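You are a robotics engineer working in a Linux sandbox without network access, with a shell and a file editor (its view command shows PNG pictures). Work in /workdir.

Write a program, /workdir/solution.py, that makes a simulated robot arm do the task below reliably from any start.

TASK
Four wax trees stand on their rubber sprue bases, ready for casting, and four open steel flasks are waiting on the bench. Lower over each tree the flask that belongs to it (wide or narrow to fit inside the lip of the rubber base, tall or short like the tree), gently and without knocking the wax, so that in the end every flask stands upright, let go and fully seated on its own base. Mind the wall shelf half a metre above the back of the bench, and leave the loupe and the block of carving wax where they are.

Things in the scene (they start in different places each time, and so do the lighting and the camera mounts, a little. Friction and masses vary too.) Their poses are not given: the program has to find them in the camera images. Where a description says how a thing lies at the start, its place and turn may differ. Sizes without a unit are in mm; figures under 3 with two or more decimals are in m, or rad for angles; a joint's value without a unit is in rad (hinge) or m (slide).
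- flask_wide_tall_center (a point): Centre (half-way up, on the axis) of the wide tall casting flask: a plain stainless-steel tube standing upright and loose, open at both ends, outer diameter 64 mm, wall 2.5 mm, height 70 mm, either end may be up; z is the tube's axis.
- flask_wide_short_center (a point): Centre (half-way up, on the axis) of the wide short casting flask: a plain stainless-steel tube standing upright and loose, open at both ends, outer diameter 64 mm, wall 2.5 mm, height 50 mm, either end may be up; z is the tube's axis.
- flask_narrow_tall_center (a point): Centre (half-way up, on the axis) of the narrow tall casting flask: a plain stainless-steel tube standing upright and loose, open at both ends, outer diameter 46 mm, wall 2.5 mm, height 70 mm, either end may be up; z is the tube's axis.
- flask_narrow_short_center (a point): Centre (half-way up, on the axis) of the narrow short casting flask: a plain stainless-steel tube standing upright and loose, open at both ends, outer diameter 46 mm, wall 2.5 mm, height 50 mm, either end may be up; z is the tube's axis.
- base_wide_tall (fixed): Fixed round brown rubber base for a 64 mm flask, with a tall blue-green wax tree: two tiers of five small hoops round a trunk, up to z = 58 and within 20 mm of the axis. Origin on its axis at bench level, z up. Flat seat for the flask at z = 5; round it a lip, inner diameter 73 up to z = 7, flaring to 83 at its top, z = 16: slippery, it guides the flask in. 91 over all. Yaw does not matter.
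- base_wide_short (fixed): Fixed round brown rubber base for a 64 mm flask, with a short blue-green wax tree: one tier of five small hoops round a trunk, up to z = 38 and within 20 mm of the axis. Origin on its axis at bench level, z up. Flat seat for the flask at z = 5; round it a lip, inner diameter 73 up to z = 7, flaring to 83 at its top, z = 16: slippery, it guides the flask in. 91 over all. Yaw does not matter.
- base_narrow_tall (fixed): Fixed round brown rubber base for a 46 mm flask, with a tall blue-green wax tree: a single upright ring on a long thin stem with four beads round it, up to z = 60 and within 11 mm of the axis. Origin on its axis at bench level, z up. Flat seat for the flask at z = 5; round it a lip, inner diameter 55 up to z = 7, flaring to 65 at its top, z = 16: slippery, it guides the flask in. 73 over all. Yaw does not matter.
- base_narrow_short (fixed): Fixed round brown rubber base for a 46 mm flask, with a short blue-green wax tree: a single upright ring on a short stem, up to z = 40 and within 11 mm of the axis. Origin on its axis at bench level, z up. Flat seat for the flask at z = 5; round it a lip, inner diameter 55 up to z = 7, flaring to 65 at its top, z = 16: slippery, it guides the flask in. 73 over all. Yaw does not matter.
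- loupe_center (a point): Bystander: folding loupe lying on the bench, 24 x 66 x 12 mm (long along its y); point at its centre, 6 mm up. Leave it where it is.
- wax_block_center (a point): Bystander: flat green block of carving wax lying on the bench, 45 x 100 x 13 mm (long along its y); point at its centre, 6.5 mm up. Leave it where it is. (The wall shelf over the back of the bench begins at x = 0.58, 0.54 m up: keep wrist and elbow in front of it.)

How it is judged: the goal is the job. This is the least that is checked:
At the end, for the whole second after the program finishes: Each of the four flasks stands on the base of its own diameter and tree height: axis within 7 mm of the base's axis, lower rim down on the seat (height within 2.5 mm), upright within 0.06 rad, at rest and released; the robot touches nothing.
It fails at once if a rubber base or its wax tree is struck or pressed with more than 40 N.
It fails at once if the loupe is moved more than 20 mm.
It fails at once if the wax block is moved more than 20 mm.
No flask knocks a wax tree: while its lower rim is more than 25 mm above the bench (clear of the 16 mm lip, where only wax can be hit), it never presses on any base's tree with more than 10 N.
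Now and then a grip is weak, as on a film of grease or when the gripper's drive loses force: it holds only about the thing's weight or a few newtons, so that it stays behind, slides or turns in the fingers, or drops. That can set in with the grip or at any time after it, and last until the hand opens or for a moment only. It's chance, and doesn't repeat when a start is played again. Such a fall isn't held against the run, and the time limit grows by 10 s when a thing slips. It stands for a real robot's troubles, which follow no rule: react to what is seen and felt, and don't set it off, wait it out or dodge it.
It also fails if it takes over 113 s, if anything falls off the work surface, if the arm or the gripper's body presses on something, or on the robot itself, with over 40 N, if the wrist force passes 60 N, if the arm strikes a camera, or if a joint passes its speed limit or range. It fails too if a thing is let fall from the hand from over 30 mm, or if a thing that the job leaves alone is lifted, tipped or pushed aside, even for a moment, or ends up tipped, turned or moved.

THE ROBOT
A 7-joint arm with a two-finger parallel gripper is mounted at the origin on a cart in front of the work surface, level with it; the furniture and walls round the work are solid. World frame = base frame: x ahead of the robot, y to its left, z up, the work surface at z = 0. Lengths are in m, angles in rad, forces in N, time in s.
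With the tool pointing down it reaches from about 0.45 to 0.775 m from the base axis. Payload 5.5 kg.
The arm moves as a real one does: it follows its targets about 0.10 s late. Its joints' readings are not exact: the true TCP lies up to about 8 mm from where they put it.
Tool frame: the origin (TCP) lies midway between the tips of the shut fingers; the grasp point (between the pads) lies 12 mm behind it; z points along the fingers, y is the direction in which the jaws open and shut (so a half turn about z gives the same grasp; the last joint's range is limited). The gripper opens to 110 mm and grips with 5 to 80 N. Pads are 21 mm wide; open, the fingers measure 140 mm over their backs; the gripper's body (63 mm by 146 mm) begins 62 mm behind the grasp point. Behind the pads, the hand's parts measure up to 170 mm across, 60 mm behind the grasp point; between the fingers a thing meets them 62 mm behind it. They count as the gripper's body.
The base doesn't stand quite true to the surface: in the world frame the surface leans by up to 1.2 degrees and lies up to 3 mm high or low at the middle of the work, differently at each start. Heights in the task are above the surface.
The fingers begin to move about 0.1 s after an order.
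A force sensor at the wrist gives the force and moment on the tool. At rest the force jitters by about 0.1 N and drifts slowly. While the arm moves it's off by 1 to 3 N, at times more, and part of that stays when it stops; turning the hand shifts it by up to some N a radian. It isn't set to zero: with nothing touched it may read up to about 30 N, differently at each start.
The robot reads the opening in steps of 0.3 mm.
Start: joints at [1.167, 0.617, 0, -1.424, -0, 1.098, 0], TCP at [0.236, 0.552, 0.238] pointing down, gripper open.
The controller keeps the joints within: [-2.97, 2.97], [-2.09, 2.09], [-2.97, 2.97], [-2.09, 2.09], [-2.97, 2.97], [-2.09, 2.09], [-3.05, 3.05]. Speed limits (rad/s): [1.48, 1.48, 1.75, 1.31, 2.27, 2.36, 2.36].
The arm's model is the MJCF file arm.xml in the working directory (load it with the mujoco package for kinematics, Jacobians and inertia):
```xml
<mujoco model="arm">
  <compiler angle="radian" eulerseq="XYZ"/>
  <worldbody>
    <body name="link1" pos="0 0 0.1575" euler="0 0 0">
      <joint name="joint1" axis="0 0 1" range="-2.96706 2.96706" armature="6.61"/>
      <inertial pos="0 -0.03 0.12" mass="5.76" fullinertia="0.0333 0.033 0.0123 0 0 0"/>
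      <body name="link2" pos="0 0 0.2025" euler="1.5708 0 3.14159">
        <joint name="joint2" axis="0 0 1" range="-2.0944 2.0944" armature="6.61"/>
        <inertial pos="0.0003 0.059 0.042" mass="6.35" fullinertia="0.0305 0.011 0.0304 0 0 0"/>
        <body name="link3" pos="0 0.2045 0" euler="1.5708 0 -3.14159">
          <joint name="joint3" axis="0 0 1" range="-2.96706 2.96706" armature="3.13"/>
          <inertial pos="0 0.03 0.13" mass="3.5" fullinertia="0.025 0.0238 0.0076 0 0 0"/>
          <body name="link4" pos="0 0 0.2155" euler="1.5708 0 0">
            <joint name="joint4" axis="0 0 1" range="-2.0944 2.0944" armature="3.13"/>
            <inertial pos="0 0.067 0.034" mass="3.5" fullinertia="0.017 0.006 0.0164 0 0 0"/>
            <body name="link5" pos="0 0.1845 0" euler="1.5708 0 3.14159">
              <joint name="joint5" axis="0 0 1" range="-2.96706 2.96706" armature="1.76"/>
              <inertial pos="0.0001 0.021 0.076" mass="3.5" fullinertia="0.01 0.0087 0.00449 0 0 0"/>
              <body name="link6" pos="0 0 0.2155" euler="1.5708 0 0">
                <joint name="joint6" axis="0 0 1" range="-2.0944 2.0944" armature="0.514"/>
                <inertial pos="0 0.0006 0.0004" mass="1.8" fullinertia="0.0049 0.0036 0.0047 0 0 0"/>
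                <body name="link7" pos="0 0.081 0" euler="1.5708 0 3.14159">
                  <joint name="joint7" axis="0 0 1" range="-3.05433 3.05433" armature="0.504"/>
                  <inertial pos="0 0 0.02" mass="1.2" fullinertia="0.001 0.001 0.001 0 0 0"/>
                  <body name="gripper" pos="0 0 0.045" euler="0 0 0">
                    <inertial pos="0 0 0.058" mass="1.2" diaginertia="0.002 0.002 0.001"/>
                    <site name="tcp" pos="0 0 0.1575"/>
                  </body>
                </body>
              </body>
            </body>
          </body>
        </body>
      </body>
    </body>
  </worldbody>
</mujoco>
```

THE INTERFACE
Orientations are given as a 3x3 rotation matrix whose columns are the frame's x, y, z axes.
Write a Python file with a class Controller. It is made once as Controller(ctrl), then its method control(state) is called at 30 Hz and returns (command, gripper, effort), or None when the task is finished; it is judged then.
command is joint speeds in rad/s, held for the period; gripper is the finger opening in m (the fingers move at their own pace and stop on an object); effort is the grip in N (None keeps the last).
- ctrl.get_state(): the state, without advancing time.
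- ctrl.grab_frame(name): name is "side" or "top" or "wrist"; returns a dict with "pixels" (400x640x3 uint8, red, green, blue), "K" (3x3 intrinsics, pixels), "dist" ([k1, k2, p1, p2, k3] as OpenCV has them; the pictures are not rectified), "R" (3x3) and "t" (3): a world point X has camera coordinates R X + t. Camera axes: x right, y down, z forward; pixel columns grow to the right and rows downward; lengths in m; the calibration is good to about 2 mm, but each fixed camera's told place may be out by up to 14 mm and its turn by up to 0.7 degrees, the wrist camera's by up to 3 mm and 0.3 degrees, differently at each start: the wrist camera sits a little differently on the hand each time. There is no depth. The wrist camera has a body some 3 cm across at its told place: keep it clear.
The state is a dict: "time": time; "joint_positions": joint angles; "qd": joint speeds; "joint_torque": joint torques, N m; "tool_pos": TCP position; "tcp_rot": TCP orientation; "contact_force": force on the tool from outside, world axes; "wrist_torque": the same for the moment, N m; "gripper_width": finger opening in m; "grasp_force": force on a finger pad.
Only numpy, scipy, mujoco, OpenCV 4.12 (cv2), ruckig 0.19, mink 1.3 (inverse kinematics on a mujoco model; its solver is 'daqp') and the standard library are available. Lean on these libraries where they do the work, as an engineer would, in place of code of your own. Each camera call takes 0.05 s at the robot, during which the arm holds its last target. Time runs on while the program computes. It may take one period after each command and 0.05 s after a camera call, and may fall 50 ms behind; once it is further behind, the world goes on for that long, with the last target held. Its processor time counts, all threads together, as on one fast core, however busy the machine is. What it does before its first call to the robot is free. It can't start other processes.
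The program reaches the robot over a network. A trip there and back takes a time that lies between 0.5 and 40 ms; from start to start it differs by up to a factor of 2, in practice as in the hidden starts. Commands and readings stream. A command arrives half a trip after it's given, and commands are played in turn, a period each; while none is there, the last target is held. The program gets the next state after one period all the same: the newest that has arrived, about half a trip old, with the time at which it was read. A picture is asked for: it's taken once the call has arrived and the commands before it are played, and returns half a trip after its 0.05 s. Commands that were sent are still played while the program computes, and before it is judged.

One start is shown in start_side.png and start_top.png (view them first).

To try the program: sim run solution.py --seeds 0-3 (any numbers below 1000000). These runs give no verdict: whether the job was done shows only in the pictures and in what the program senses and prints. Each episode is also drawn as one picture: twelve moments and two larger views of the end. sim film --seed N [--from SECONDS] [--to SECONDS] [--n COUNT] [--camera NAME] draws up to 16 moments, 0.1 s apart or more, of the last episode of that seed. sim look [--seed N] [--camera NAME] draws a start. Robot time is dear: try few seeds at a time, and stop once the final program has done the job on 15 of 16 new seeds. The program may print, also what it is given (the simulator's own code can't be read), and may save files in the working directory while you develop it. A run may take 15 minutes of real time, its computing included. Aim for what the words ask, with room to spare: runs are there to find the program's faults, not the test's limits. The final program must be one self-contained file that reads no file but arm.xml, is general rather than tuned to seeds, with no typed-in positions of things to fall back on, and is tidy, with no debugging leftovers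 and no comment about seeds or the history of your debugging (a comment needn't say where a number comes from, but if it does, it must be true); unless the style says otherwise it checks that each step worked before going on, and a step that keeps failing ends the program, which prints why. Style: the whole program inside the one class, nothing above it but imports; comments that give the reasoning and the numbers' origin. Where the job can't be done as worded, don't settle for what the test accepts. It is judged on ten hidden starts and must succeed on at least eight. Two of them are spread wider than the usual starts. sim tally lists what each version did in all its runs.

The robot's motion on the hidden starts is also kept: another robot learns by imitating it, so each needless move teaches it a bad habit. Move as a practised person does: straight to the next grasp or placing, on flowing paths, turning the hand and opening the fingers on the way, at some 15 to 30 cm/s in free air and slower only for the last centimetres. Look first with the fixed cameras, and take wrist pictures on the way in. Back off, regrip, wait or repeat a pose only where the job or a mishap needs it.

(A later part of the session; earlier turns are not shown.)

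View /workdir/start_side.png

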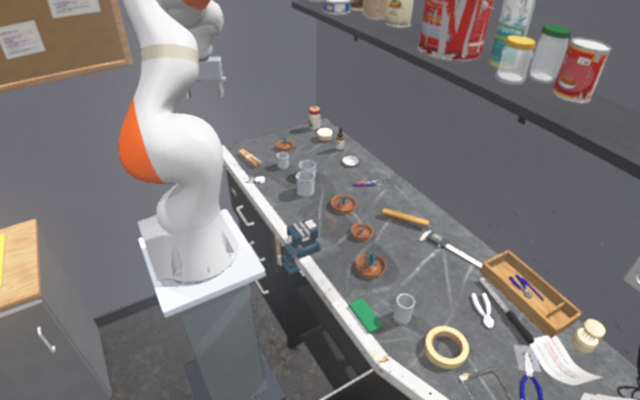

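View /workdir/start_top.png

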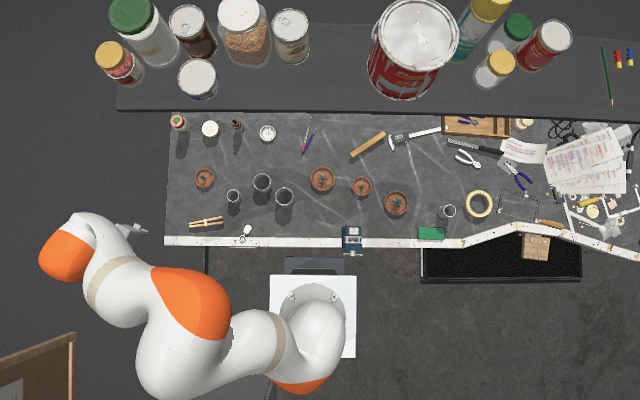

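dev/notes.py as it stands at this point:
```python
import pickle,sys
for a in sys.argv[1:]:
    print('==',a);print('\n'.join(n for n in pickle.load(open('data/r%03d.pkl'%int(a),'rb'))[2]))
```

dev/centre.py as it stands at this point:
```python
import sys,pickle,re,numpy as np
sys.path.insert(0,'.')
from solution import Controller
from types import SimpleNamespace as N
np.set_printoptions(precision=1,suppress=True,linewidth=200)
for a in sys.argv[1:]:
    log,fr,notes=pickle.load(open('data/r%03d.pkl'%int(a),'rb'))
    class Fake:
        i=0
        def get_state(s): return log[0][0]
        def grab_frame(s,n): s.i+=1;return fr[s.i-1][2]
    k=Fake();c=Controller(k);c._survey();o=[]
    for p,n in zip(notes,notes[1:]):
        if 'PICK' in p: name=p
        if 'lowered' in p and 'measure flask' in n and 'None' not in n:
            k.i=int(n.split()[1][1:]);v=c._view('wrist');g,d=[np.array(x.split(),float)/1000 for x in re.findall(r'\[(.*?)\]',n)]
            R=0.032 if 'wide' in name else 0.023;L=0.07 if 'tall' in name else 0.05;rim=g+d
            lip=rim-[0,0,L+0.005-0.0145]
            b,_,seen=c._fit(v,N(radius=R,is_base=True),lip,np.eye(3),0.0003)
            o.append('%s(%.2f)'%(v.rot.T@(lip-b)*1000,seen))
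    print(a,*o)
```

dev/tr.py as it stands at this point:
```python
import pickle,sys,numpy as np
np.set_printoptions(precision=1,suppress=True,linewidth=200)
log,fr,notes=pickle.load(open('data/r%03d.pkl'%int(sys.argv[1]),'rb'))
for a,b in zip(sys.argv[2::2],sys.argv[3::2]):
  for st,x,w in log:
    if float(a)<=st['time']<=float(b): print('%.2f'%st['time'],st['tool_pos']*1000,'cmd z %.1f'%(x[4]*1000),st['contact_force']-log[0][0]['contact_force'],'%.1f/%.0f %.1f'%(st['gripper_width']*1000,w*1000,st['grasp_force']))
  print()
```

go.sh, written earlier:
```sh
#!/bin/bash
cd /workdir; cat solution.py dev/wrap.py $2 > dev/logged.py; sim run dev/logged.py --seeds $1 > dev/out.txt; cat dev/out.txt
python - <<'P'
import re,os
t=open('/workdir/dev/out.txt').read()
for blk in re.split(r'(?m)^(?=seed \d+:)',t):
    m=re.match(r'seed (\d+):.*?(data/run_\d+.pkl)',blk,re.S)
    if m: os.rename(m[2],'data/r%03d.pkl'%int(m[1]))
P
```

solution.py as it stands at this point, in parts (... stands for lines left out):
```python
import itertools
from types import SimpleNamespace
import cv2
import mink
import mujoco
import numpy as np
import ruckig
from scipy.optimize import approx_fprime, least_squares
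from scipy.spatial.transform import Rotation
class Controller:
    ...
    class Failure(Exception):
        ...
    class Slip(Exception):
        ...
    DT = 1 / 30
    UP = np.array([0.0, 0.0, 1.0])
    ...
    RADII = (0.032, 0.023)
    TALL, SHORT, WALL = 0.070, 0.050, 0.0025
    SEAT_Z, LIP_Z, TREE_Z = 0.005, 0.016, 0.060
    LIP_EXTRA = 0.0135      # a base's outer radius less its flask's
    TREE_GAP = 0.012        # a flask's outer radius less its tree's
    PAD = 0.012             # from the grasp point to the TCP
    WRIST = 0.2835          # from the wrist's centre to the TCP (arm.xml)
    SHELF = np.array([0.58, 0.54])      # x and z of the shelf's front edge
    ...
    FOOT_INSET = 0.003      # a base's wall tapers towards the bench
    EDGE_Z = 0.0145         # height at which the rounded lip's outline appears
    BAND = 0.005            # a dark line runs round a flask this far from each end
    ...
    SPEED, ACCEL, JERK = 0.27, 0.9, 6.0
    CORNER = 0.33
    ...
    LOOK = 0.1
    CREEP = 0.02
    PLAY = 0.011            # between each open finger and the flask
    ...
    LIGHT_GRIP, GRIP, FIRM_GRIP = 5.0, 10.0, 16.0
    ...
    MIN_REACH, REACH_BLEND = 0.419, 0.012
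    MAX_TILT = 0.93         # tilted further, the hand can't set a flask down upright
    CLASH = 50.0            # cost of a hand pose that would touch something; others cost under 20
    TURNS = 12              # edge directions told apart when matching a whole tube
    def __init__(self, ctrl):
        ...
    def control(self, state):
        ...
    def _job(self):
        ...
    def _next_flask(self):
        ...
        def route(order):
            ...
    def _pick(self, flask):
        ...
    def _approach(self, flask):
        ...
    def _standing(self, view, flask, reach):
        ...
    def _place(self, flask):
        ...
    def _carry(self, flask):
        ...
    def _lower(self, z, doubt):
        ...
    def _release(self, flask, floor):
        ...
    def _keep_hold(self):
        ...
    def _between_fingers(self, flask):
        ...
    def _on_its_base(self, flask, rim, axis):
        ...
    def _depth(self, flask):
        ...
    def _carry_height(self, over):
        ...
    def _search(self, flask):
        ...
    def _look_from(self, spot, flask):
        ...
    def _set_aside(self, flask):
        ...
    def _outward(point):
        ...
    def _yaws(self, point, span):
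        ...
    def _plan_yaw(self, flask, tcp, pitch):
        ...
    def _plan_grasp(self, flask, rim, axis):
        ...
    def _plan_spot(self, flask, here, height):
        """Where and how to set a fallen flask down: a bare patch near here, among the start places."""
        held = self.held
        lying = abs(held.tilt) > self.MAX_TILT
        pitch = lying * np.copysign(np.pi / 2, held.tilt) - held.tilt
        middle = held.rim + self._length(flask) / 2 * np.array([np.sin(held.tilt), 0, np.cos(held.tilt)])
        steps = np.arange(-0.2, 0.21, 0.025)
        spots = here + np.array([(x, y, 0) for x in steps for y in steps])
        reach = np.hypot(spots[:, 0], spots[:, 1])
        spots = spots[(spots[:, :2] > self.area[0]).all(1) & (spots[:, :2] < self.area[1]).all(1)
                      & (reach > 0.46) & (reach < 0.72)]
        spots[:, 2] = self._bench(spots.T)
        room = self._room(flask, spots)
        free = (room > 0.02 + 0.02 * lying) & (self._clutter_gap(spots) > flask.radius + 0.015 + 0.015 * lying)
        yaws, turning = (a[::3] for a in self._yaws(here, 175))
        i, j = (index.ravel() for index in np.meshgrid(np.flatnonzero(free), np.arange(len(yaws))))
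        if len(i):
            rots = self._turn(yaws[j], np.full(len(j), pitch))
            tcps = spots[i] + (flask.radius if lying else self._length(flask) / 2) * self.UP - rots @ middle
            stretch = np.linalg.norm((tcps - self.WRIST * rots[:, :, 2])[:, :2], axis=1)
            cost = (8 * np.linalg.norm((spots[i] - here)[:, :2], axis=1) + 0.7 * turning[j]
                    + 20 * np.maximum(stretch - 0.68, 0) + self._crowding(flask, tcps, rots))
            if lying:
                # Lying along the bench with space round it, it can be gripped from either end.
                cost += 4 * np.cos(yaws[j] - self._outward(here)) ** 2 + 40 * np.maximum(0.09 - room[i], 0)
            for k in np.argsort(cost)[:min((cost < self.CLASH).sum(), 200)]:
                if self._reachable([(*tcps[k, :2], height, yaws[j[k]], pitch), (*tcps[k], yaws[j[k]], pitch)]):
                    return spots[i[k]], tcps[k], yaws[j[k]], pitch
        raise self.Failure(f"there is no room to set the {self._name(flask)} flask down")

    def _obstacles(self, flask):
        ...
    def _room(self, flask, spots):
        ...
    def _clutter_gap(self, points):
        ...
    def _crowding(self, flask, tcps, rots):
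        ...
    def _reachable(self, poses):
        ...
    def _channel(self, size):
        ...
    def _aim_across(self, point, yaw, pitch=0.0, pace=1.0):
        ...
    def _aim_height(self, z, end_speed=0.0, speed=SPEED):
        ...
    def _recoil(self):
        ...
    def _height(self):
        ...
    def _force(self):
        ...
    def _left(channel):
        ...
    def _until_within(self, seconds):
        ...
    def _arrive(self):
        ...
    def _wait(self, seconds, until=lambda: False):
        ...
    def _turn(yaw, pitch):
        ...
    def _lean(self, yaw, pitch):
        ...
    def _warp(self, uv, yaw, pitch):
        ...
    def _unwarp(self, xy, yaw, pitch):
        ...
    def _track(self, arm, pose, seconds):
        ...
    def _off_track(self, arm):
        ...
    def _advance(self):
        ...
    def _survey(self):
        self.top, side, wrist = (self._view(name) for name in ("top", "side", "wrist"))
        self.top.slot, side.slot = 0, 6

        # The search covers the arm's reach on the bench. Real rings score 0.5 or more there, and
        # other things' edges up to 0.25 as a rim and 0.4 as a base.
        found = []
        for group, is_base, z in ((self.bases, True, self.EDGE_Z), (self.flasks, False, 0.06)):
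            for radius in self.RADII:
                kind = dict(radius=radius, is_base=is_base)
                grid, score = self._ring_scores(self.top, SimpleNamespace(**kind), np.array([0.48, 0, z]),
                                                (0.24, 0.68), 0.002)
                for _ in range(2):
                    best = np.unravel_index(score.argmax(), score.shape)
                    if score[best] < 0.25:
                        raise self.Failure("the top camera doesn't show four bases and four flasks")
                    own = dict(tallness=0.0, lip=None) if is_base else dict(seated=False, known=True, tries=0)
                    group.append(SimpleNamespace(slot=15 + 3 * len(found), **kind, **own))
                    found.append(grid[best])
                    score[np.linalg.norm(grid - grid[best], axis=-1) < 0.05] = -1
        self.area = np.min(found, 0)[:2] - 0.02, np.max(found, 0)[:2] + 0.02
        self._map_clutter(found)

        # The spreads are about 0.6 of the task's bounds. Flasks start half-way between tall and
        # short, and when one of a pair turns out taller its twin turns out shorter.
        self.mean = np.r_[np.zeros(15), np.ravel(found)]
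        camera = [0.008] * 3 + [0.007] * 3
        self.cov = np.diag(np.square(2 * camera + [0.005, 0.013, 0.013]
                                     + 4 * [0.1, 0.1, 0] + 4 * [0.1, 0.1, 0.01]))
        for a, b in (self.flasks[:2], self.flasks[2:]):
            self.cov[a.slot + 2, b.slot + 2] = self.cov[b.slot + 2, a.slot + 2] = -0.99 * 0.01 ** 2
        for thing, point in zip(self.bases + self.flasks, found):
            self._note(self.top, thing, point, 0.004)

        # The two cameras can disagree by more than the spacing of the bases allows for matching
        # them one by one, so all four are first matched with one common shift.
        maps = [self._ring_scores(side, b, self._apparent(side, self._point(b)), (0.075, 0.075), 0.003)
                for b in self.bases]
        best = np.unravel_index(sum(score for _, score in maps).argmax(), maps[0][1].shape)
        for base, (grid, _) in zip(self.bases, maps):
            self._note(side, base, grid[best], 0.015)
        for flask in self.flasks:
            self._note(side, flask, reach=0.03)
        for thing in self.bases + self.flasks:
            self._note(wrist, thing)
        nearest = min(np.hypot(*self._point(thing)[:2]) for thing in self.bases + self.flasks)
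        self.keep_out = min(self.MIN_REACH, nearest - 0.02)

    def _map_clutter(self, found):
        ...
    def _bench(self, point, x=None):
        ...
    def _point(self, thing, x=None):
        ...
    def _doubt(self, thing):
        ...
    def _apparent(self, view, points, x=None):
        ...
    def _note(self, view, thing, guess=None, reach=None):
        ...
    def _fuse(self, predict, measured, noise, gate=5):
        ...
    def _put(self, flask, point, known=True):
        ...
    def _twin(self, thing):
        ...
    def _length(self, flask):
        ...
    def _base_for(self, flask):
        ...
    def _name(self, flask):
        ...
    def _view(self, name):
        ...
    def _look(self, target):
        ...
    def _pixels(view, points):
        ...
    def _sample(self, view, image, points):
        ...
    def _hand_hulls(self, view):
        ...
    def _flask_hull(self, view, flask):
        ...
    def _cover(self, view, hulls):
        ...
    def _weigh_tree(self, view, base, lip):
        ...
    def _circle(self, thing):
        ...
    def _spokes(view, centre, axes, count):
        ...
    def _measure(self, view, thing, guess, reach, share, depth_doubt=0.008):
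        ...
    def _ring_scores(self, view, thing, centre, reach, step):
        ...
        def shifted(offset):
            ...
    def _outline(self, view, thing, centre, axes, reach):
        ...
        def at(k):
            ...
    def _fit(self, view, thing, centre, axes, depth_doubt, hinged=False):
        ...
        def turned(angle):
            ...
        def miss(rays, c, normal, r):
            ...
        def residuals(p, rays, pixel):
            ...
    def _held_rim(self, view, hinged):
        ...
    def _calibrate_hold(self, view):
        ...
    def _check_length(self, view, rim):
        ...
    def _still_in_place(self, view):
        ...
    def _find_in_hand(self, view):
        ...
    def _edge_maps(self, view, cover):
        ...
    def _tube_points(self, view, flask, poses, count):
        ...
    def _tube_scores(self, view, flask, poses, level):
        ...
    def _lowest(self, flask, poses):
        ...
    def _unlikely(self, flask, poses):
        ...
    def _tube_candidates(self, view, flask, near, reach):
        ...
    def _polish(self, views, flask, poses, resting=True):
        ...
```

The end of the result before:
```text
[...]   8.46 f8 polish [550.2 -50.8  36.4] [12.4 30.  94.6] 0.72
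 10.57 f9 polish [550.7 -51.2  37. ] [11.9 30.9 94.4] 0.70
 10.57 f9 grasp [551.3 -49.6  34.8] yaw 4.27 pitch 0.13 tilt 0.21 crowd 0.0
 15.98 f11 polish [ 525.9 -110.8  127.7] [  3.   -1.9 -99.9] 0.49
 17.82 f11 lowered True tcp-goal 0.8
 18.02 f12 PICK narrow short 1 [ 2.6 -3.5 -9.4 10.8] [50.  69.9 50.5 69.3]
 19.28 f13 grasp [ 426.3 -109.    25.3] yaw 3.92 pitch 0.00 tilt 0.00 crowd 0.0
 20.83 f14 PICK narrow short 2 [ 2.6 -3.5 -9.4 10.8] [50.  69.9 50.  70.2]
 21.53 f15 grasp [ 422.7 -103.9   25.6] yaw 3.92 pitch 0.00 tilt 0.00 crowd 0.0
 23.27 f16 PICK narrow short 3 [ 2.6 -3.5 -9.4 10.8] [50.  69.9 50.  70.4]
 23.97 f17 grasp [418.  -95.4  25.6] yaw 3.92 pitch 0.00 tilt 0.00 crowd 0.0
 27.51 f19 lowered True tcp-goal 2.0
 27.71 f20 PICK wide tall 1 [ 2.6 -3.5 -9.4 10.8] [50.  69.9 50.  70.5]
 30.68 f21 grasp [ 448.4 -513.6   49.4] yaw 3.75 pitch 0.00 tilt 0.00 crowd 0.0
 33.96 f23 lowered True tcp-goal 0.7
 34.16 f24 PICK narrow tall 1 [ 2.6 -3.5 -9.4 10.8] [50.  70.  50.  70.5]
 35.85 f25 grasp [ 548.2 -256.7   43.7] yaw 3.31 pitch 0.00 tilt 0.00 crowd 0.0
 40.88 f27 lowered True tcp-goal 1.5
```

```bash
cd /workdir; cat > dev/rp.py <<'E'
import pickle,sys,numpy as np,time
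sys.path.insert(0,'.')
from solution import Controller
from types import SimpleNamespace as N
np.set_printoptions(precision=3,suppress=True,linewidth=200)
log,fr,notes=pickle.load(open('data/r036.pkl','rb'))
class Fake:
    i=0
    def get_state(s): return log[0][0]
    def grab_frame(s,n): s.i+=1;return fr[s.i-1][2]
class C(Controller):
    def _reachable(s,p):
        r=super()._reachable(p);s.n+=1
        if s.n<4:print(np.array(p[0]),r)
        return r
c=C(Fake());c.n=0;c._survey();st,x,_=log[-1];c.state=st;c.arm.update(st['joint_positions'])
c.across.inp.current_position=c.across.inp.target_position=x[:4];c.upward.inp.current_position=[x[4]]
f=c.flasks[3];c.held=N(flask=f,rim=np.array([-0.015,0,-0.008]),tilt=1.55)
print(c.area,st['tool_pos'],[c._point(t)[:2] for t in c.flasks+c.bases])
t=time.time();print(c._plan_spot(f,st['tool_pos'],x[4]),c.n,time.time()-t)
E
python dev/rp.py 2>&1 | tail -9
```

```text
(array([ 0.324, -0.436]), array([0.552, 0.282])) [0.598 0.27  0.134] [array([0.516, 0.005]), array([0.55 , 0.182]), array([ 0.448, -0.335]), array([ 0.485, -0.081]), array([0.455, 0.115]), array([ 0.51 , -0.227]), array([ 0.361, -0.406]), array([0.494, 0.274])]
[0.404 0.237 0.133 2.13  0.021] True
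(array([ 0.398,  0.245, -0.003]), array([0.404, 0.237, 0.012]), np.float64(2.1300635038246587), np.float64(0.020796326794896514)) 1 0.01169729232788086
```

```bash
cd /workdir; python - <<'E'
s=open('solution.py').read()
a='''        steps = np.arange(-0.2, 0.21, 0.025)
        spots = here + np.array([(x, y, 0) for x in steps for y in steps])
        reach = np.hypot(spots[:, 0], spots[:, 1])
        spots = spots[(spots[:, :2] > self.area[0]).all(1) & (spots[:, :2] < self.area[1]).all(1)
                      & (reach > 0.46) & (reach < 0.72)]
'''
b='''        xs, ys = (np.arange(low, high, 0.02) for low, high in zip(*self.area))
        spots = np.array([(x, y, 0) for x in xs for y in ys if 0.45 < np.hypot(x, y) < 0.72])
'''
assert a in s
s=s.replace(a,b).replace("np.min(found, 0)[:2] - 0.02, np.max(found, 0)[:2] + 0.02","np.min(found, 0)[:2] - 0.02, np.max(found, 0)[:2] + 0.03")
open('solution.py','w').write(s)
E
python dev/rp.py | tail -1;  dev/go.sh 36 dev/lean.py;  python dev/notes.py 36 | grep  "==\|polish\|search\|spot\|found\|grasp\|PICK\|lowered"; dev/go.sh 40-45; python dev/centre.py 40 41 42 43 44 45
```

```text
(array([ 0.364,  0.284, -0.003]), array([0.371, 0.277, 0.012]), np.float64(2.3918628916238083), np.float64(0.020796326794896514)) 1 0.018633127212524414
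seed 36: ran (68.12 s, 5.53 s of it while the program computed)
  peaks (forces smoothed over 0.04 s; joint_speed as a share of its limit): {'wrist_N': 9.65, 'joint_speed': 0.6}
  printed:
    7.3 DROP narrow short 0.045
    7.5 retry narrow short
    11.7 search [610.9 260.1  22.7] [99.5 -9.8  3.3]
    19.1 retry narrow short
    24.4 search [381.  267.   21.6] [ 70.6 -70.8   0.2]
    33.8 retry narrow short
    44.1 DROP wide short 0.062
    44.3 retry wide short
    48.6 search [425.8 183.2  58. ] [-9.  26.1 96.1]
    54.1 in hand [ -2.2   0.4 -26.7] [ -3.1  -1.3 -27. ] 0.158
    data/run_352649.pkl [1, 1, 1, 1] [1, 2, 1, 4] shelf 89 stalls 0 [52 37  0 62 52 32 57]
seed 36 drawn, picture: /workdir/pics/film_52_36.png
1 run
== 36
  0.00 f2 PICK narrow short 1 [-3.7  3.4  2.3 -3.1] [70.6 49.1 69.2 50.7]
  3.31 f3 grasp [483.7 -86.1  23.4] yaw 3.96 pitch 0.00 tilt 0.00 crowd 0.4
  7.49 f4 PICK narrow short 2 [-6.8  3.4  2.3 -3.1] [71.6 48.  69.7 50. ]
  9.49 f7 polish [586.4 262.5  22.4] [-99.5   9.6  -3.4] 0.51
 11.67 f8 polish [586.  262.6  21.9] [-99.5   9.8  -3.3] 0.50
 11.67 f8 grasp [595.9 261.6  14.1] yaw 3.08 pitch 0.00 tilt 1.54 crowd 0.1
 16.08 f8 spot [364.  284.   -1.1] (np.float64(2.3832976311041363), np.float64(0.032534353536064264))
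 18.85 f8 lowered True tcp-goal 1.0
 19.05 f8 PICK narrow short 3 [-6.8  3.4  2.3 -5.4] [70.9 48.7 69.8 50. ]
 22.41 f11 polish [366.3 284.9  25.8] [-72.9  67.9  -8.4] 0.40
 24.44 f12 polish [363.3 284.7  21.6] [-70.6  70.8  -0.2] 0.37
 24.44 f12 grasp [365.  282.6  16.1] yaw 2.39 pitch 0.65 tilt 0.91 crowd 0.6
 29.35 f12 spot [364.  284.   -0.6] (np.float64(2.6543550226514374), np.float64(-0.9147660065363954))
 33.62 f12 lowered True tcp-goal 3.8
 33.82 f12 PICK narrow short 4 [-6.8  3.4  2.3 -5.8] [71.  48.6 69.8 50. ]
 36.28 f13 grasp [364.3 283.7  23.6] yaw 2.57 pitch 0.00 tilt 0.00 crowd 0.0
 39.70 f15 lowered True tcp-goal 1.4
 39.90 f16 PICK wide short 1 [-10.8   3.4   2.3  -6.2] [70.7 49.  69.8 50. ]
 41.12 f17 grasp [544.2 178.3  22.7] yaw 2.65 pitch 0.00 tilt 0.00 crowd 0.0
 44.34 f18 PICK wide short 2 [-10.8   3.4   2.3  -6.2] [70.  50.  69.8 50. ]
 46.54 f21 polish [427.3 176.1  32. ] [-10.6  26.9  95.7] 0.68
 48.63 f22 polish [428.  176.7  34. ] [-9.  26.1 96.1] 0.66
 48.63 f22 grasp [427.5 177.7  31.9] yaw 4.94 pitch 0.13 tilt 0.15 crowd 0.0
 54.08 f24 polish [453.8 110.7 122.6] [   0.5   -1.5 -100. ] 0.54
 55.92 f24 lowered True tcp-goal 1.3
 56.12 f25 PICK wide tall 1 [-11.6   3.4   2.3  -6.2] [70.  50.  69.8 50. ]
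 57.42 f26 grasp [514.4   1.   38.2] yaw 4.16 pitch 0.00 tilt 0.00 crowd 0.0
 61.10 f28 lowered True tcp-goal 0.2
 61.30 f29 PICK narrow tall 1 [-11.6   3.4   2.3  -6.2] [70.  50.  69.8 50. ]
 62.63 f30 grasp [ 445.5 -341.1   40.5] yaw 3.81 pitch 0.00 tilt 0.00 crowd 0.2
 65.75 f32 lowered True tcp-goal 1.5
seed 40: ran (27.42 s, 0.55 s of it while the program computed)
  peaks (forces smoothed over 0.04 s; joint_speed as a share of its limit): {'wrist_N': 9.46, 'joint_speed': 0.5}
  printed:
    23.2 in hand [  0.1   1.4 -28.4] [  1.9   1.4 -15.8] 0.019
    data/run_162492.pkl [1, 1, 1, 1] [1, 1, 1, 1] shelf 143 stalls 0 [50 36  0 49  0 24 27]
seed 41: ran (25.92 s, 0.24 s of it while the program computed)
  peaks (forces smoothed over 0.04 s; joint_speed as a share of its limit): {'wrist_N': 10.08, 'joint_speed': 0.55}
  printed:
    data/run_352255.pkl [1, 1, 1, 1] [1, 1, 1, 1] shelf 108 stalls 0 [45 38  0 55  0 24 28]
seed 42: ran (26.97 s, 0.26 s of it while the program computed)
  peaks (forces smoothed over 0.04 s; joint_speed as a share of its limit): {'wrist_N': 9.0, 'joint_speed': 0.49}
  printed:
    data/run_484458.pkl [1, 1, 1, 1] [1, 1, 1, 1] shelf 119 stalls 0 [45 34  0 49  0 21 25]
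seed 43: ran (24.77 s, 0.24 s of it while the program computed)
  peaks (forces smoothed over 0.04 s; joint_speed as a share of its limit): {'wrist_N': 9.5, 'joint_speed': 0.76}
  printed:
    data/run_172317.pkl [1, 1, 1, 1] [1, 1, 1, 1] shelf 122 stalls 0 [40 40  0 79  0 20 25]
seed 44: ran (24.01 s, 0.23 s of it while the program computed)
  peaks (forces smoothed over 0.04 s; joint_speed as a share of its limit): {'wrist_N': 9.45, 'joint_speed': 0.67}
  printed:
    data/run_379164.pkl [1, 1, 1, 1] [1, 1, 1, 1] shelf 141 stalls 0 [42 34  0 68  0 21 26]
seed 45: ran (29.37 s, 0.57 s of it while the program computed)
  peaks (forces smoothed over 0.04 s; joint_speed as a share of its limit): {'wrist_N': 9.28, 'joint_speed': 0.48}
  printed:
    25.2 in hand [  0.6  -0.2 -27.3] [  0.5  -0.3 -24. ] 0.012
    data/run_551038.pkl [1, 1, 1, 1] [1, 1, 1, 1] shelf 121 stalls 0 [40 36  0 49  2 22 25]
seed 40 drawn, picture: /workdir/pics/film_58_40.png
seed 41 drawn, picture: /workdir/pics/film_58_41.png
seed 42 drawn, picture: /workdir/pics/film_58_42.png
seed 43 drawn, picture: /workdir/pics/film_58_43.png
seed 44 drawn, picture: /workdir/pics/film_58_44.png
seed 45 drawn, picture: /workdir/pics/film_58_45.png
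6 run
40 [-0.5 -0.7 -0.5](0.47) [-0.5 -1.  -0.3](0.57) [ 0.   0.7 -0.3](0.61) [-0.4 -0.3 -0.4](0.53)
41 [-0.7 -0.8 -0.3](0.46) [-0.5 -0.6 -0.4](0.60) [ 0.5 -0.3 -0.4](0.43) [ 0.5 -0.1 -0.5](0.60)
42 [-0.6 -0.6 -0.5](0.43) [-0.4 -0.3 -0.2](0.56) [-0.3 -0.2 -0.2](0.46) [-0.3 -0.  -0.3](0.61)
43 [-0.3 -1.1 -0.2](0.54) [ 0.3  0.5 -0.4](0.43) [ 0.1  0.4 -0.4](0.52) [-0.5 -0.9 -0.3](0.43)
44 [ 0.5 -0.6 -0.4](0.59) [ 0.9 -1.6 -0.2](0.49) [ 0.4  0.9 -0.3](0.44) [ 0.1  0.9 -0.1](0.59)
45 [-0.5 -0.7 -0.2](0.58) [ 0.3 -0.6 -0.1](0.64) [ 0.2 -0.4 -0.3](0.45) [-0.6 -0.1 -0. ](0.48)
```

```bash
cd /workdir; mkdir -p looks; for s in $(seq 100 159); do f=$(sim look --seed $s --camera top | sed 's/picture: //'); mv $f looks/t$s.png; done
cat > dev/marg.py <<'E'
import sys,pickle,glob,numpy as np,cv2
sys.path.insert(0,'.')
from solution import Controller
from types import SimpleNamespace as N
st,fr=pickle.load(open('data/s001.pkl','rb'))
class Fake:
    def get_state(s): return st
    def grab_frame(s,n): return {**fr['top'],'pixels':s.im}
k=Fake();c=Controller(k);out=[]
files=sorted(glob.glob('looks/t*.png'))
for f in files:
    k.im=cv2.imread(f)[...,::-1].copy();v=c._view('top');row=[];found=[]
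    for b,z in ((True,.0145),(False,.06)):
        for R in c.RADII:
            g,sc=c._ring_scores(v,N(radius=R,is_base=b),np.array([.48,0,z]),(.24,.68),.002)
            for p in found: sc[np.linalg.norm((g-p)[...,:2],axis=-1)<.05]=-1
            o=[]
            for n in range(3):
                i=np.unravel_index(sc.argmax(),sc.shape);o.append(sc[i]);sc[np.linalg.norm(g-g[i],axis=-1)<.05]=-1
                if n<2:found.append(g[i])
            row+=o[1:]
    out.append(row)
o=np.array(out);np.set_printoptions(precision=2,suppress=True)
print('weakest real',np.sort(o[:,::2],0)[:4],[files[i] for i in o[:,::2].argmin(0)]);print('strongest false',np.sort(o[:,1::2],0)[-3:])
E
python dev/marg.py; python dev/tr.py 40 19.0 23.0 | awk '{print $(NF-1),$NF}' | uniq -c | head -20
```

```text
weakest real [[0.73 0.93 0.52 0.52]
 [0.89 0.95 0.57 0.57]
 [0.93 0.98 0.6  0.59]
 [0.94 0.98 0.62 0.6 ]] ['looks/t119.png', 'looks/t151.png', 'looks/t121.png', 'looks/t113.png']
strongest false [[0.39 0.58 0.28 0.4 ]
 [0.4  0.59 0.28 0.4 ]
 [0.41 0.61 0.29 0.42]]
      7 46.5/0 5.0
      5 46.5/62 5.0
      1 49.3/62 0.0
      1 55.6/62 0.0
      1 61.5/62 0.0
     11 61.9/62 0.0
      5 61.9/86 0.0
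      1 65.0/86 0.0
      1 73.5/86 0.0
      1 79.8/86 0.0
      1 82.9/86 0.0
      1 84.5/86 0.0
      1 85.1/86 0.0
      2 85.7/86 0.0
     30 86.0/86 0.0
      5 86.0/0 0.0
      1 82.9/0 0.0
      1 74.4/0 0.0
      1 65.0/0 10.1
      6 65.0/0 10.0
awk: cmd. line:1: (FILENAME=- FNR=113) fatal: attempt to access field -1
```

```bash
cd /workdir && wc -l solution.py && sed -n 1,420p solution.py
```

```bash
cd /workdir && sed -n 420,760p solution.py
```

```bash
cd /workdir && sed -n 760,1200p solution.py
```

```text
1242 solution.py
import itertools
from types import SimpleNamespace

import cv2
import mink
import mujoco
import numpy as np
import ruckig
from scipy.optimize import approx_fprime, least_squares
from scipy.spatial.transform import Rotation


class Controller:
    """Lowers four casting flasks over their wax trees.

    The fixed cameras find and sort the flasks and bases. Each flask is then gripped from above
    round its outside, carried just over the others and lowered until the seat is felt. A wrist
    picture on the way in gives the last millimetres. It shows the flask in the hand and its base
    together, so the errors of the joint readings and of the camera's mount largely cancel.
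    A flask that slips is looked for, stood up again if it has fallen over, and fetched anew.

    The job is written as a generator that sets targets and yields once a control period.
    """

    class Failure(Exception):
        """A step that keeps failing or can't be done; it ends the program."""

    class Slip(Exception):
        """The flask has left the fingers."""

    DT = 1 / 30
    UP = np.array([0.0, 0.0, 1.0])

    # Sizes from the task.
    RADII = (0.032, 0.023)
    TALL, SHORT, WALL = 0.070, 0.050, 0.0025
    SEAT_Z, LIP_Z, TREE_Z = 0.005, 0.016, 0.060
    LIP_EXTRA = 0.0135      # a base's outer radius less its flask's
    TREE_GAP = 0.012        # a flask's outer radius less its tree's
    PAD = 0.012             # from the grasp point to the TCP
    WRIST = 0.2835          # from the wrist's centre to the TCP (arm.xml)
    SHELF = np.array([0.58, 0.54])      # x and z of the shelf's front edge

    # Sizes estimated from wrist pictures.
    FOOT_INSET = 0.003      # a base's wall tapers towards the bench
    EDGE_Z = 0.0145         # height at which the rounded lip's outline appears
    BAND = 0.005            # a dark line runs round a flask this far from each end

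    # With these limits the last CORNER seconds of a move cover 30 mm, as do the first of a
    # descent. Overlapping the two rounds the corner and still centres the hand above the trees.
    SPEED, ACCEL, JERK = 0.27, 0.9, 6.0
    CORNER = 0.33
    # Pictures can be blurred and up to 23 ms older than their told pose (measured), so the one
    # that counts is taken this long before the move ends, where the corner is slowest.
    LOOK = 0.1
    CREEP = 0.02
    PLAY = 0.011            # between each open finger and the flask
    # The arm is stiff, so what limits the force on a base is the flask sliding in the fingers,
    # at about 2.2 times the grip (measured). A flask weighs under 3 N.
    LIGHT_GRIP, GRIP, FIRM_GRIP = 5.0, 10.0, 16.0
    # The elbow's limit keeps the wrist this far from the base axis (arm.xml, with 0.02 rad spare).
    MIN_REACH, REACH_BLEND = 0.419, 0.012

    MAX_TILT = 0.93         # tilted further, the hand can't set a flask down upright
    CLASH = 50.0            # cost of a hand pose that would touch something; others cost under 20
    TURNS = 12              # edge directions told apart when matching a whole tube

    def __init__(self, ctrl):
        self.ctrl = ctrl
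        self.model = mujoco.MjModel.from_xml_path("arm.xml")
        self.arm = mink.Configuration(self.model)
        self.reach_task = mink.FrameTask("tcp", "site", position_cost=1.0, orientation_cost=0.5)
        self.elbow_task = mink.PostureTask(self.model, cost=[0, 0, 0.05, 0, 0, 0, 0])
        self.elbow_task.set_target(np.zeros(7))
        speeds = 0.85 * np.array([1.48, 1.48, 1.75, 1.31, 2.27, 2.36, 2.36])
        self.limits = [
            mink.ConfigurationLimit(self.model, min_distance_from_limits=0.015),
            mink.VelocityLimit(self.model, {f"joint{i + 1}": v for i, v in enumerate(speeds)})]

        self.state = ctrl.get_state()
        self.arm.update(np.array(self.state["joint_positions"]))
        pos, rot = np.array(self.state["tool_pos"]), np.array(self.state["tcp_rot"])
        self.keep_out = self.MIN_REACH      # radius of the circle that paths bend round
        self.across, self.upward = self._channel(4), self._channel(1)
        self._aim_across(pos, np.arctan2(rot[1, 0], rot[0, 0]) % (2 * np.pi))
        self._aim_height(pos[2])
        for channel in (self.across, self.upward):
            channel.inp.current_position = channel.inp.target_position
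        self.opening, self.effort = self.state["gripper_width"], self.GRIP
        self.usual_force = self._force()

        self.bases, self.flasks = [], []
        self.mount = None       # the wrist camera's told pose in the tool frame
        self.held = None        # the flask in the hand and how it sits there
        self.floor = 0.0        # height to rise to before the empty hand may move sideways
        self.backlog = []       # measurements left for later periods, to keep each one short
        self.stalled = 0
        self.program = self._job()

    def control(self, state):
        self.state = state
        # The force sensor has no fixed zero, so contacts are judged against its last half second.
        self.usual_force = self.usual_force + 0.07 * (self._force() - self.usual_force)
        if self.backlog:
            self._note(*self.backlog.pop())
        try:
            if self.held and not self._keep_hold():
                self.program.throw(self.Slip())
            else:
                next(self.program)
            return self._advance(), self.opening, self.effort
        except self.Failure as why:
            print(f"Stopped: {why}")
        except StopIteration:
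            pass
        return None

    # ---------------------------------------------------------------- the job

    def _job(self):
        self._survey()
        while not all(flask.seated for flask in self.flasks):
            flask = self._next_flask()
            flask.tries += 1
            if flask.tries > 6:
                raise self.Failure(f"the {self._name(flask)} flask is not seated after six tries")
            try:
                yield from self._pick(flask)
                # Beyond 0.3 rad a tilted hand would hide the base from the camera.
                if self.held and abs(self.held.tilt) > 0.3:
                    yield from self._set_aside(flask)
                elif self.held:
                    yield from self._place(flask)
            except self.Slip:
                self._recoil()
                self.held, self.floor = None, 0.0
                self._put(flask, self.state["tool_pos"], known=False)
        self._aim_height(max(self.floor + 0.02, self._height()))
        yield from self._arrive()

    def _next_flask(self):
        """A flask that is being retried comes first; otherwise the shortest round decides."""
        stops = {}
        for i, flask in enumerate(self.flasks):
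            if flask.tries and not flask.seated:
                return flask
            if not flask.seated:
                stops[i] = [self._point(flask), self._point(self._base_for(flask))]

        def route(order):
            path = [self.state["tool_pos"]] + [stop for i in order for stop in stops[i]]
            return np.linalg.norm(np.diff(path, axis=0), axis=1).sum()

        return self.flasks[min(itertools.permutations(stops), key=route)[0]]

    def _pick(self, flask):
        """Grips the flask and starts to lift it; self.held stays None if that didn't happen."""
        rim, axis = yield from self._approach(flask)
        self._put(flask, rim)
        if self._on_its_base(flask, rim, axis):
            flask.seated = True
            return
        grasp = self._plan_grasp(flask, rim, axis)
        self.opening = 2 * (flask.radius + self.PLAY)
        self._aim_across(grasp.tcp, grasp.yaw, grasp.pitch)
        leans = axis[2] < 0.99
        yield from self._until_within(0.0 if leans or grasp.pitch else self.CORNER)

        self.floor = self._bench(rim) + 0.09
        self._aim_height(grasp.tcp[2], speed=0.08 if leans else self.SPEED)
        rest = self.usual_force
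        while self._left(self.upward) > self.DT:
            # Moving shifts the reading by up to 6 N; more means the fingers landed on something.
            if np.linalg.norm(self._force() - rest) > 12:
                self._recoil()
                flask.known = False
                return
            yield
        self.opening, self.effort = 0.0, self.FIRM_GRIP if leans else self.GRIP
        yield from self._wait(0.9, lambda: self.state["grasp_force"] > 0.6 * self.effort)
        if not self._between_fingers(flask):
            self.opening, flask.known = 2 * (flask.radius + self.PLAY), False
            return
        self.held = SimpleNamespace(flask=flask, rim=grasp.rim, tilt=grasp.tilt, bias=0.0,
                                    width=self.state["gripper_width"], certain=not leans)
        if not leans and not grasp.pitch:
            self._calibrate_hold(self._view("wrist"))

        # From the open bench the lift blends into the carry after 30 mm: the flask is then above
        # its neighbours before it reaches them. One that has fallen among things is first drawn
        # clear, along its axis in case it stands round a tree.
        rise = 0.03
        if leans or self._room(flask, rim[None])[0] < 0.008:
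            rise = self.TREE_Z + 0.005
            if 0.75 < axis[2] < 0.99:
                slope = np.hypot(*axis[:2]) / axis[2]
                self._aim_across(grasp.tcp + rise * axis / axis[2], grasp.yaw, grasp.pitch, slope)
                self._aim_height(grasp.tcp[2] + rise)
                yield from self._arrive()
        self._aim_height(max(self._carry_height(rim), grasp.tcp[2] + rise + 0.005))
        while self._height() < grasp.tcp[2] + rise:
            yield

    def _approach(self, flask):
        """Brings the hand over the flask; returns the centre of its top rim and its axis."""
        rim = self._point(flask)
        yaw = self._plan_yaw(flask, rim - self._depth(flask) * self.UP, 0.0)
        # The fingertips travel 40 mm above a seated tall flask, and glide down to that from the start.
        height = self._bench(rim) + 0.115
        self._aim_height(height, speed=self.SPEED if self._height() < height + 0.05 else self.SPEED / 2)
        while self._height() < min(self.floor, self._bench(rim) + 0.11):
            yield
        self.opening = 2 * (flask.radius + self.PLAY)
        self._aim_across(rim, yaw)
        # A flask placed only by the fixed cameras gets an early look, 13 cm out, so that the
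        # correction in the corner is small.
        if flask.tries == 1 and self._doubt(flask) > 0.005 and self._left(self.across) > 0.7:
            yield from self._until_within(0.7)
            self._look(flask)
            self._aim_across(self._point(flask), yaw)
        yield from self._until_within(self.CORNER)
        if flask.known:
            self._aim_height(self._bench(rim) + 0.09)
        yield from self._until_within(self.LOOK)
        rim = self._standing(self._look(flask), flask, 0.025)
        if rim is None:
            flask.known = False
            self._aim_height(self._bench(self._point(flask)) + 0.125)
            yield from self._arrive()
            rim = self._standing(self._view("wrist"), flask, 0.1)
        if rim is None:
            return (yield from self._search(flask))
        return rim, self.UP

    def _standing(self, view, flask, reach):
        """The rim's centre, if the picture shows the flask upright near where it is expected."""
        rim = self._measure(view, flask, self._point(flask), reach, 0.4 if flask.known else 0.7)
        if rim is None or flask.known or self._on_its_base(flask, rim, self.UP):
            return rim
        # After a fall, a rim that is not at its usual height belongs to a flask that leans.
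        level = abs(rim[2] - self._bench(rim) - self._length(flask)) < 0.0035
        twin = np.hypot(*(rim - self._point(self._twin(flask)))[:2]) < flask.radius
        return rim if level and not twin else None

    def _place(self, flask):
        held = self.held
        for _ in range(3):
            base, lip, yaw = yield from self._carry(flask)
            top = lip + (self.SEAT_Z - self.EDGE_Z + self._length(flask)) * self.UP
            goal = top - self._turn(yaw, -held.tilt) @ held.rim
            self._aim_across(goal, yaw, -held.tilt)
            yield from self._until_within(self.CORNER if held.certain else 0.0)
            if (yield from self._lower(goal[2], 0.005)):
                break
            # Something was met above the lip: rise again and take a fresh look.
            held.certain = False
            self._aim_height(self._carry_height(lip))
            yield from self._arrive()
        else:
            raise self.Failure(f"the {self._name(flask)} flask keeps catching above its base")

        yield from self._release(flask, top[2] + 0.012)
        base.lip = lip
        rim = self._measure(self._view("wrist"), flask, top, 0.008, 0.3)
        flask.seated = rim is not None and self._on_its_base(flask, rim, self.UP)
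        self._put(flask, top, known=flask.seated)

    def _carry(self, flask):
        """Carries the flask to over its base; returns the base, its lip's centre and the yaw."""
        held = self.held
        while True:
            base = self._base_for(flask)
            lip = self._point(base)
            tcp = lip + (self.SEAT_Z - self.EDGE_Z + self._length(flask) - self._depth(flask)) * self.UP
            yaw = self._plan_yaw(flask, tcp, -held.tilt)
            self._aim_height(self._carry_height(lip))
            self._aim_across(lip - self._turn(yaw, -held.tilt) @ held.rim, yaw, -held.tilt)
            # If the trees are not yet told apart at odds of e^3, look at this one at a slant.
            if abs(base.tallness - self._twin(base).tallness) < 3 and self._left(self.across) > 0.5:
                yield from self._until_within(0.7)
                self._look(base)
                if self._base_for(flask) is not base:
                    continue
            yield from self._until_within(self.CORNER)
            # Until the picture has been seen, the flask may sink to 12 mm above the tall trees.
            if held.certain and self.effort == self.GRIP:
                self._aim_height(self._carry_height(lip) - 0.025)
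            yield from self._until_within(self.LOOK)
            view = self._look(base)
            if self._base_for(flask) is base:
                break
        if not self._still_in_place(view):
            self._aim_height(self._carry_height(lip))
            yield from self._arrive()
            self._find_in_hand(self._view("wrist"))
        # Half a circle tells little about its distance, so that leans on the earlier pictures.
        seen = self._measure(view, base, self._point(base), 0.01, 0.33, depth_doubt=0.0012)
        if seen is None:
            self._aim_height(self._carry_height(lip))
            yield from self._arrive()
            self._aim_across(lip + 0.05 * self._turn(yaw, 0.0)[:, 0], yaw, -held.tilt)
            yield from self._arrive()
            seen = self._measure(self._look(base), base, self._point(base), 0.025, 0.4)
        if seen is None:
            raise self.Failure(f"the base for the {self._name(flask)} flask can't be seen")
        return base, seen, yaw

    def _lower(self, z, doubt):
        """Sets the held flask down with the TCP at about z. False if it is stopped well above."""
        self._aim_height(z + doubt, -self.CREEP, 0.2)
        rest, recent, creeping = self.usual_force, [], False
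        while self._left(self.upward) > 0 or not creeping:
            if self._height() < z + 0.025:
                self.effort = self.LIGHT_GRIP
            if not creeping and self._height() < z + doubt + 0.001:
                creeping = True
                self._aim_height(z - doubt - 0.001, speed=self.CREEP)
            recent = recent[-4:] + [self._force()[2]]
            # The lip is 11 mm deep: a flask stopped less far above the seat will slide home.
            if self.state["tool_pos"][2] < z + doubt + 0.007:
                if recent[-1] - recent[0] > 4 or recent[-1] - rest[2] > 7:
                    break
            elif np.linalg.norm(self._force() - rest) > 10:
                self._recoil()
                self.effort = self.GRIP
                return False
            yield
        # Just stop: the flask has slid up in the fingers, so backing off would lift it.
        self.upward.inp.current_velocity = self.upward.inp.current_acceleration = [0.0]
        self._aim_height(self._height())
        return True

    def _release(self, flask, floor):
        self.held, self.floor = None, floor
        self.opening = 2 * (flask.radius + 0.008)
        yield from self._wait(1.0, lambda: self.state["gripper_width"] > 2 * flask.radius + 0.005)
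        if self._between_fingers(flask):
            raise self.Failure("the fingers don't open")

    def _keep_hold(self):
        """Tightens the grip when the fingers feel the flask shift. False once it is gone."""
        # A sliding flask turns on its facets, which changes the width by a millimetre or so.
        if abs(self.state["gripper_width"] - self.held.width) > 0.0008 and self.effort == self.GRIP:
            self.effort = self.FIRM_GRIP
        return self._between_fingers(self.held.flask)

    def _between_fingers(self, flask):
        return abs(self.state["gripper_width"] - 2 * flask.radius) < 0.005

    def _on_its_base(self, flask, rim, axis):
        """In its lip a flask has 4.5 mm of play; one caught on the lip is further off."""
        base = self._base_for(flask)
        lip = self._point(base) if base.lip is None else base.lip
        off = rim - lip - (self.SEAT_Z - self.EDGE_Z + self._length(flask)) * self.UP
        return bool(np.hypot(*off[:2]) < 0.0065 and abs(off[2]) < 0.005 and axis[2] > 0.99)

    def _depth(self, flask):
        """How far the fingertips reach below the rim.

        The pads then lie above the centre of mass, so a weakly held flask hangs upright, and
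        the tips stay 12 mm over the lip when a short flask is seated.
        """
        return 0.032 if self._length(flask) == self.TALL else 0.027

    def _carry_height(self, over):
        """The held flask clears a seated tall one by 22 mm; more would bring the wrist near the shelf."""
        hanging = self._length(self.held.flask) + self.held.rim[2]
        return self._bench(over) + min(self.SEAT_Z + self.TALL + 0.022 + hanging, 0.145)

    # ---------------------------------------------------------------- a fallen flask

    def _search(self, flask):
        """Looks round for a flask in any pose; a second viewpoint confirms what the first shows."""
        start = self._point(flask)
        outward = start * [1, 1, 0] / np.hypot(*start[:2])
        along = np.cross(self.UP, outward)
        self.opening = 0.11
        # One picture covers about 0.3 m outwards by 0.5 m along the bench.
        for spot in (start, start - 0.1 * outward, start + 0.22 * along, start - 0.22 * along):
            first = yield from self._look_from(spot, flask)
            poses, score = self._polish([first], flask, self._tube_candidates(first, flask, first.pos, 0.25))
            # Flasks scored 0.3 or more over two views, other things about 0.1.
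            if score < 0.2:
                continue
            centre = poses[0, :3]
            aside = 0.045 * np.copysign(1, (centre - first.pos) @ along) * along
            second = yield from self._look_from(centre + aside - 0.02 * outward, flask)
            poses = np.vstack([poses, self._tube_candidates(second, flask, centre, 0.025)])
            poses, score = self._polish([first, second], flask, poses)
            if score > 0.24:
                centre, axis = poses[0, :3], poses[0, 3:] * np.copysign(1, poses[0, 5])
                rim = centre + self._length(flask) / 2 * axis
                if axis[2] > 0.99:
                    seen = self._measure(second, flask, rim, 0.006, 0.4)
                    return (rim if seen is None else seen), self.UP
                return rim, axis
        raise self.Failure(f"the {self._name(flask)} flask can't be found")

    def _look_from(self, spot, flask):
        spot = np.array([min(spot[0], self.SHELF[0] - 0.04), np.clip(spot[1], -0.55, 0.55), 0])
        self._aim_height(self._bench(spot) + 0.135)
        self._aim_across(spot, self._outward(spot))
        yield from self._arrive()
        yield from self._wait(0.15)
        view = self._view("wrist")
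        others = [self._flask_hull(view, f) for f in self.flasks if f is not flask and f.known]
        view.edges = self._edge_maps(view, self._cover(view, self._hand_hulls(view) + others))
        return view

    def _set_aside(self, flask):
        """Sets a flask gripped at a slant on a free spot, upright if it can be, to be gripped anew."""
        here = np.array(self.state["tool_pos"])
        # Turning about the pads, the flask's far corner sweeps 60 mm.
        height = self._bench(here) + self.TALL + 0.065
        self._aim_height(height)
        yield from self._arrive()
        spot, goal, yaw, pitch = self._plan_spot(flask, here, height)
        self._aim_across(goal, yaw, pitch)
        yield from self._until_within(0.1)
        if not (yield from self._lower(goal[2], 0.012)):
```

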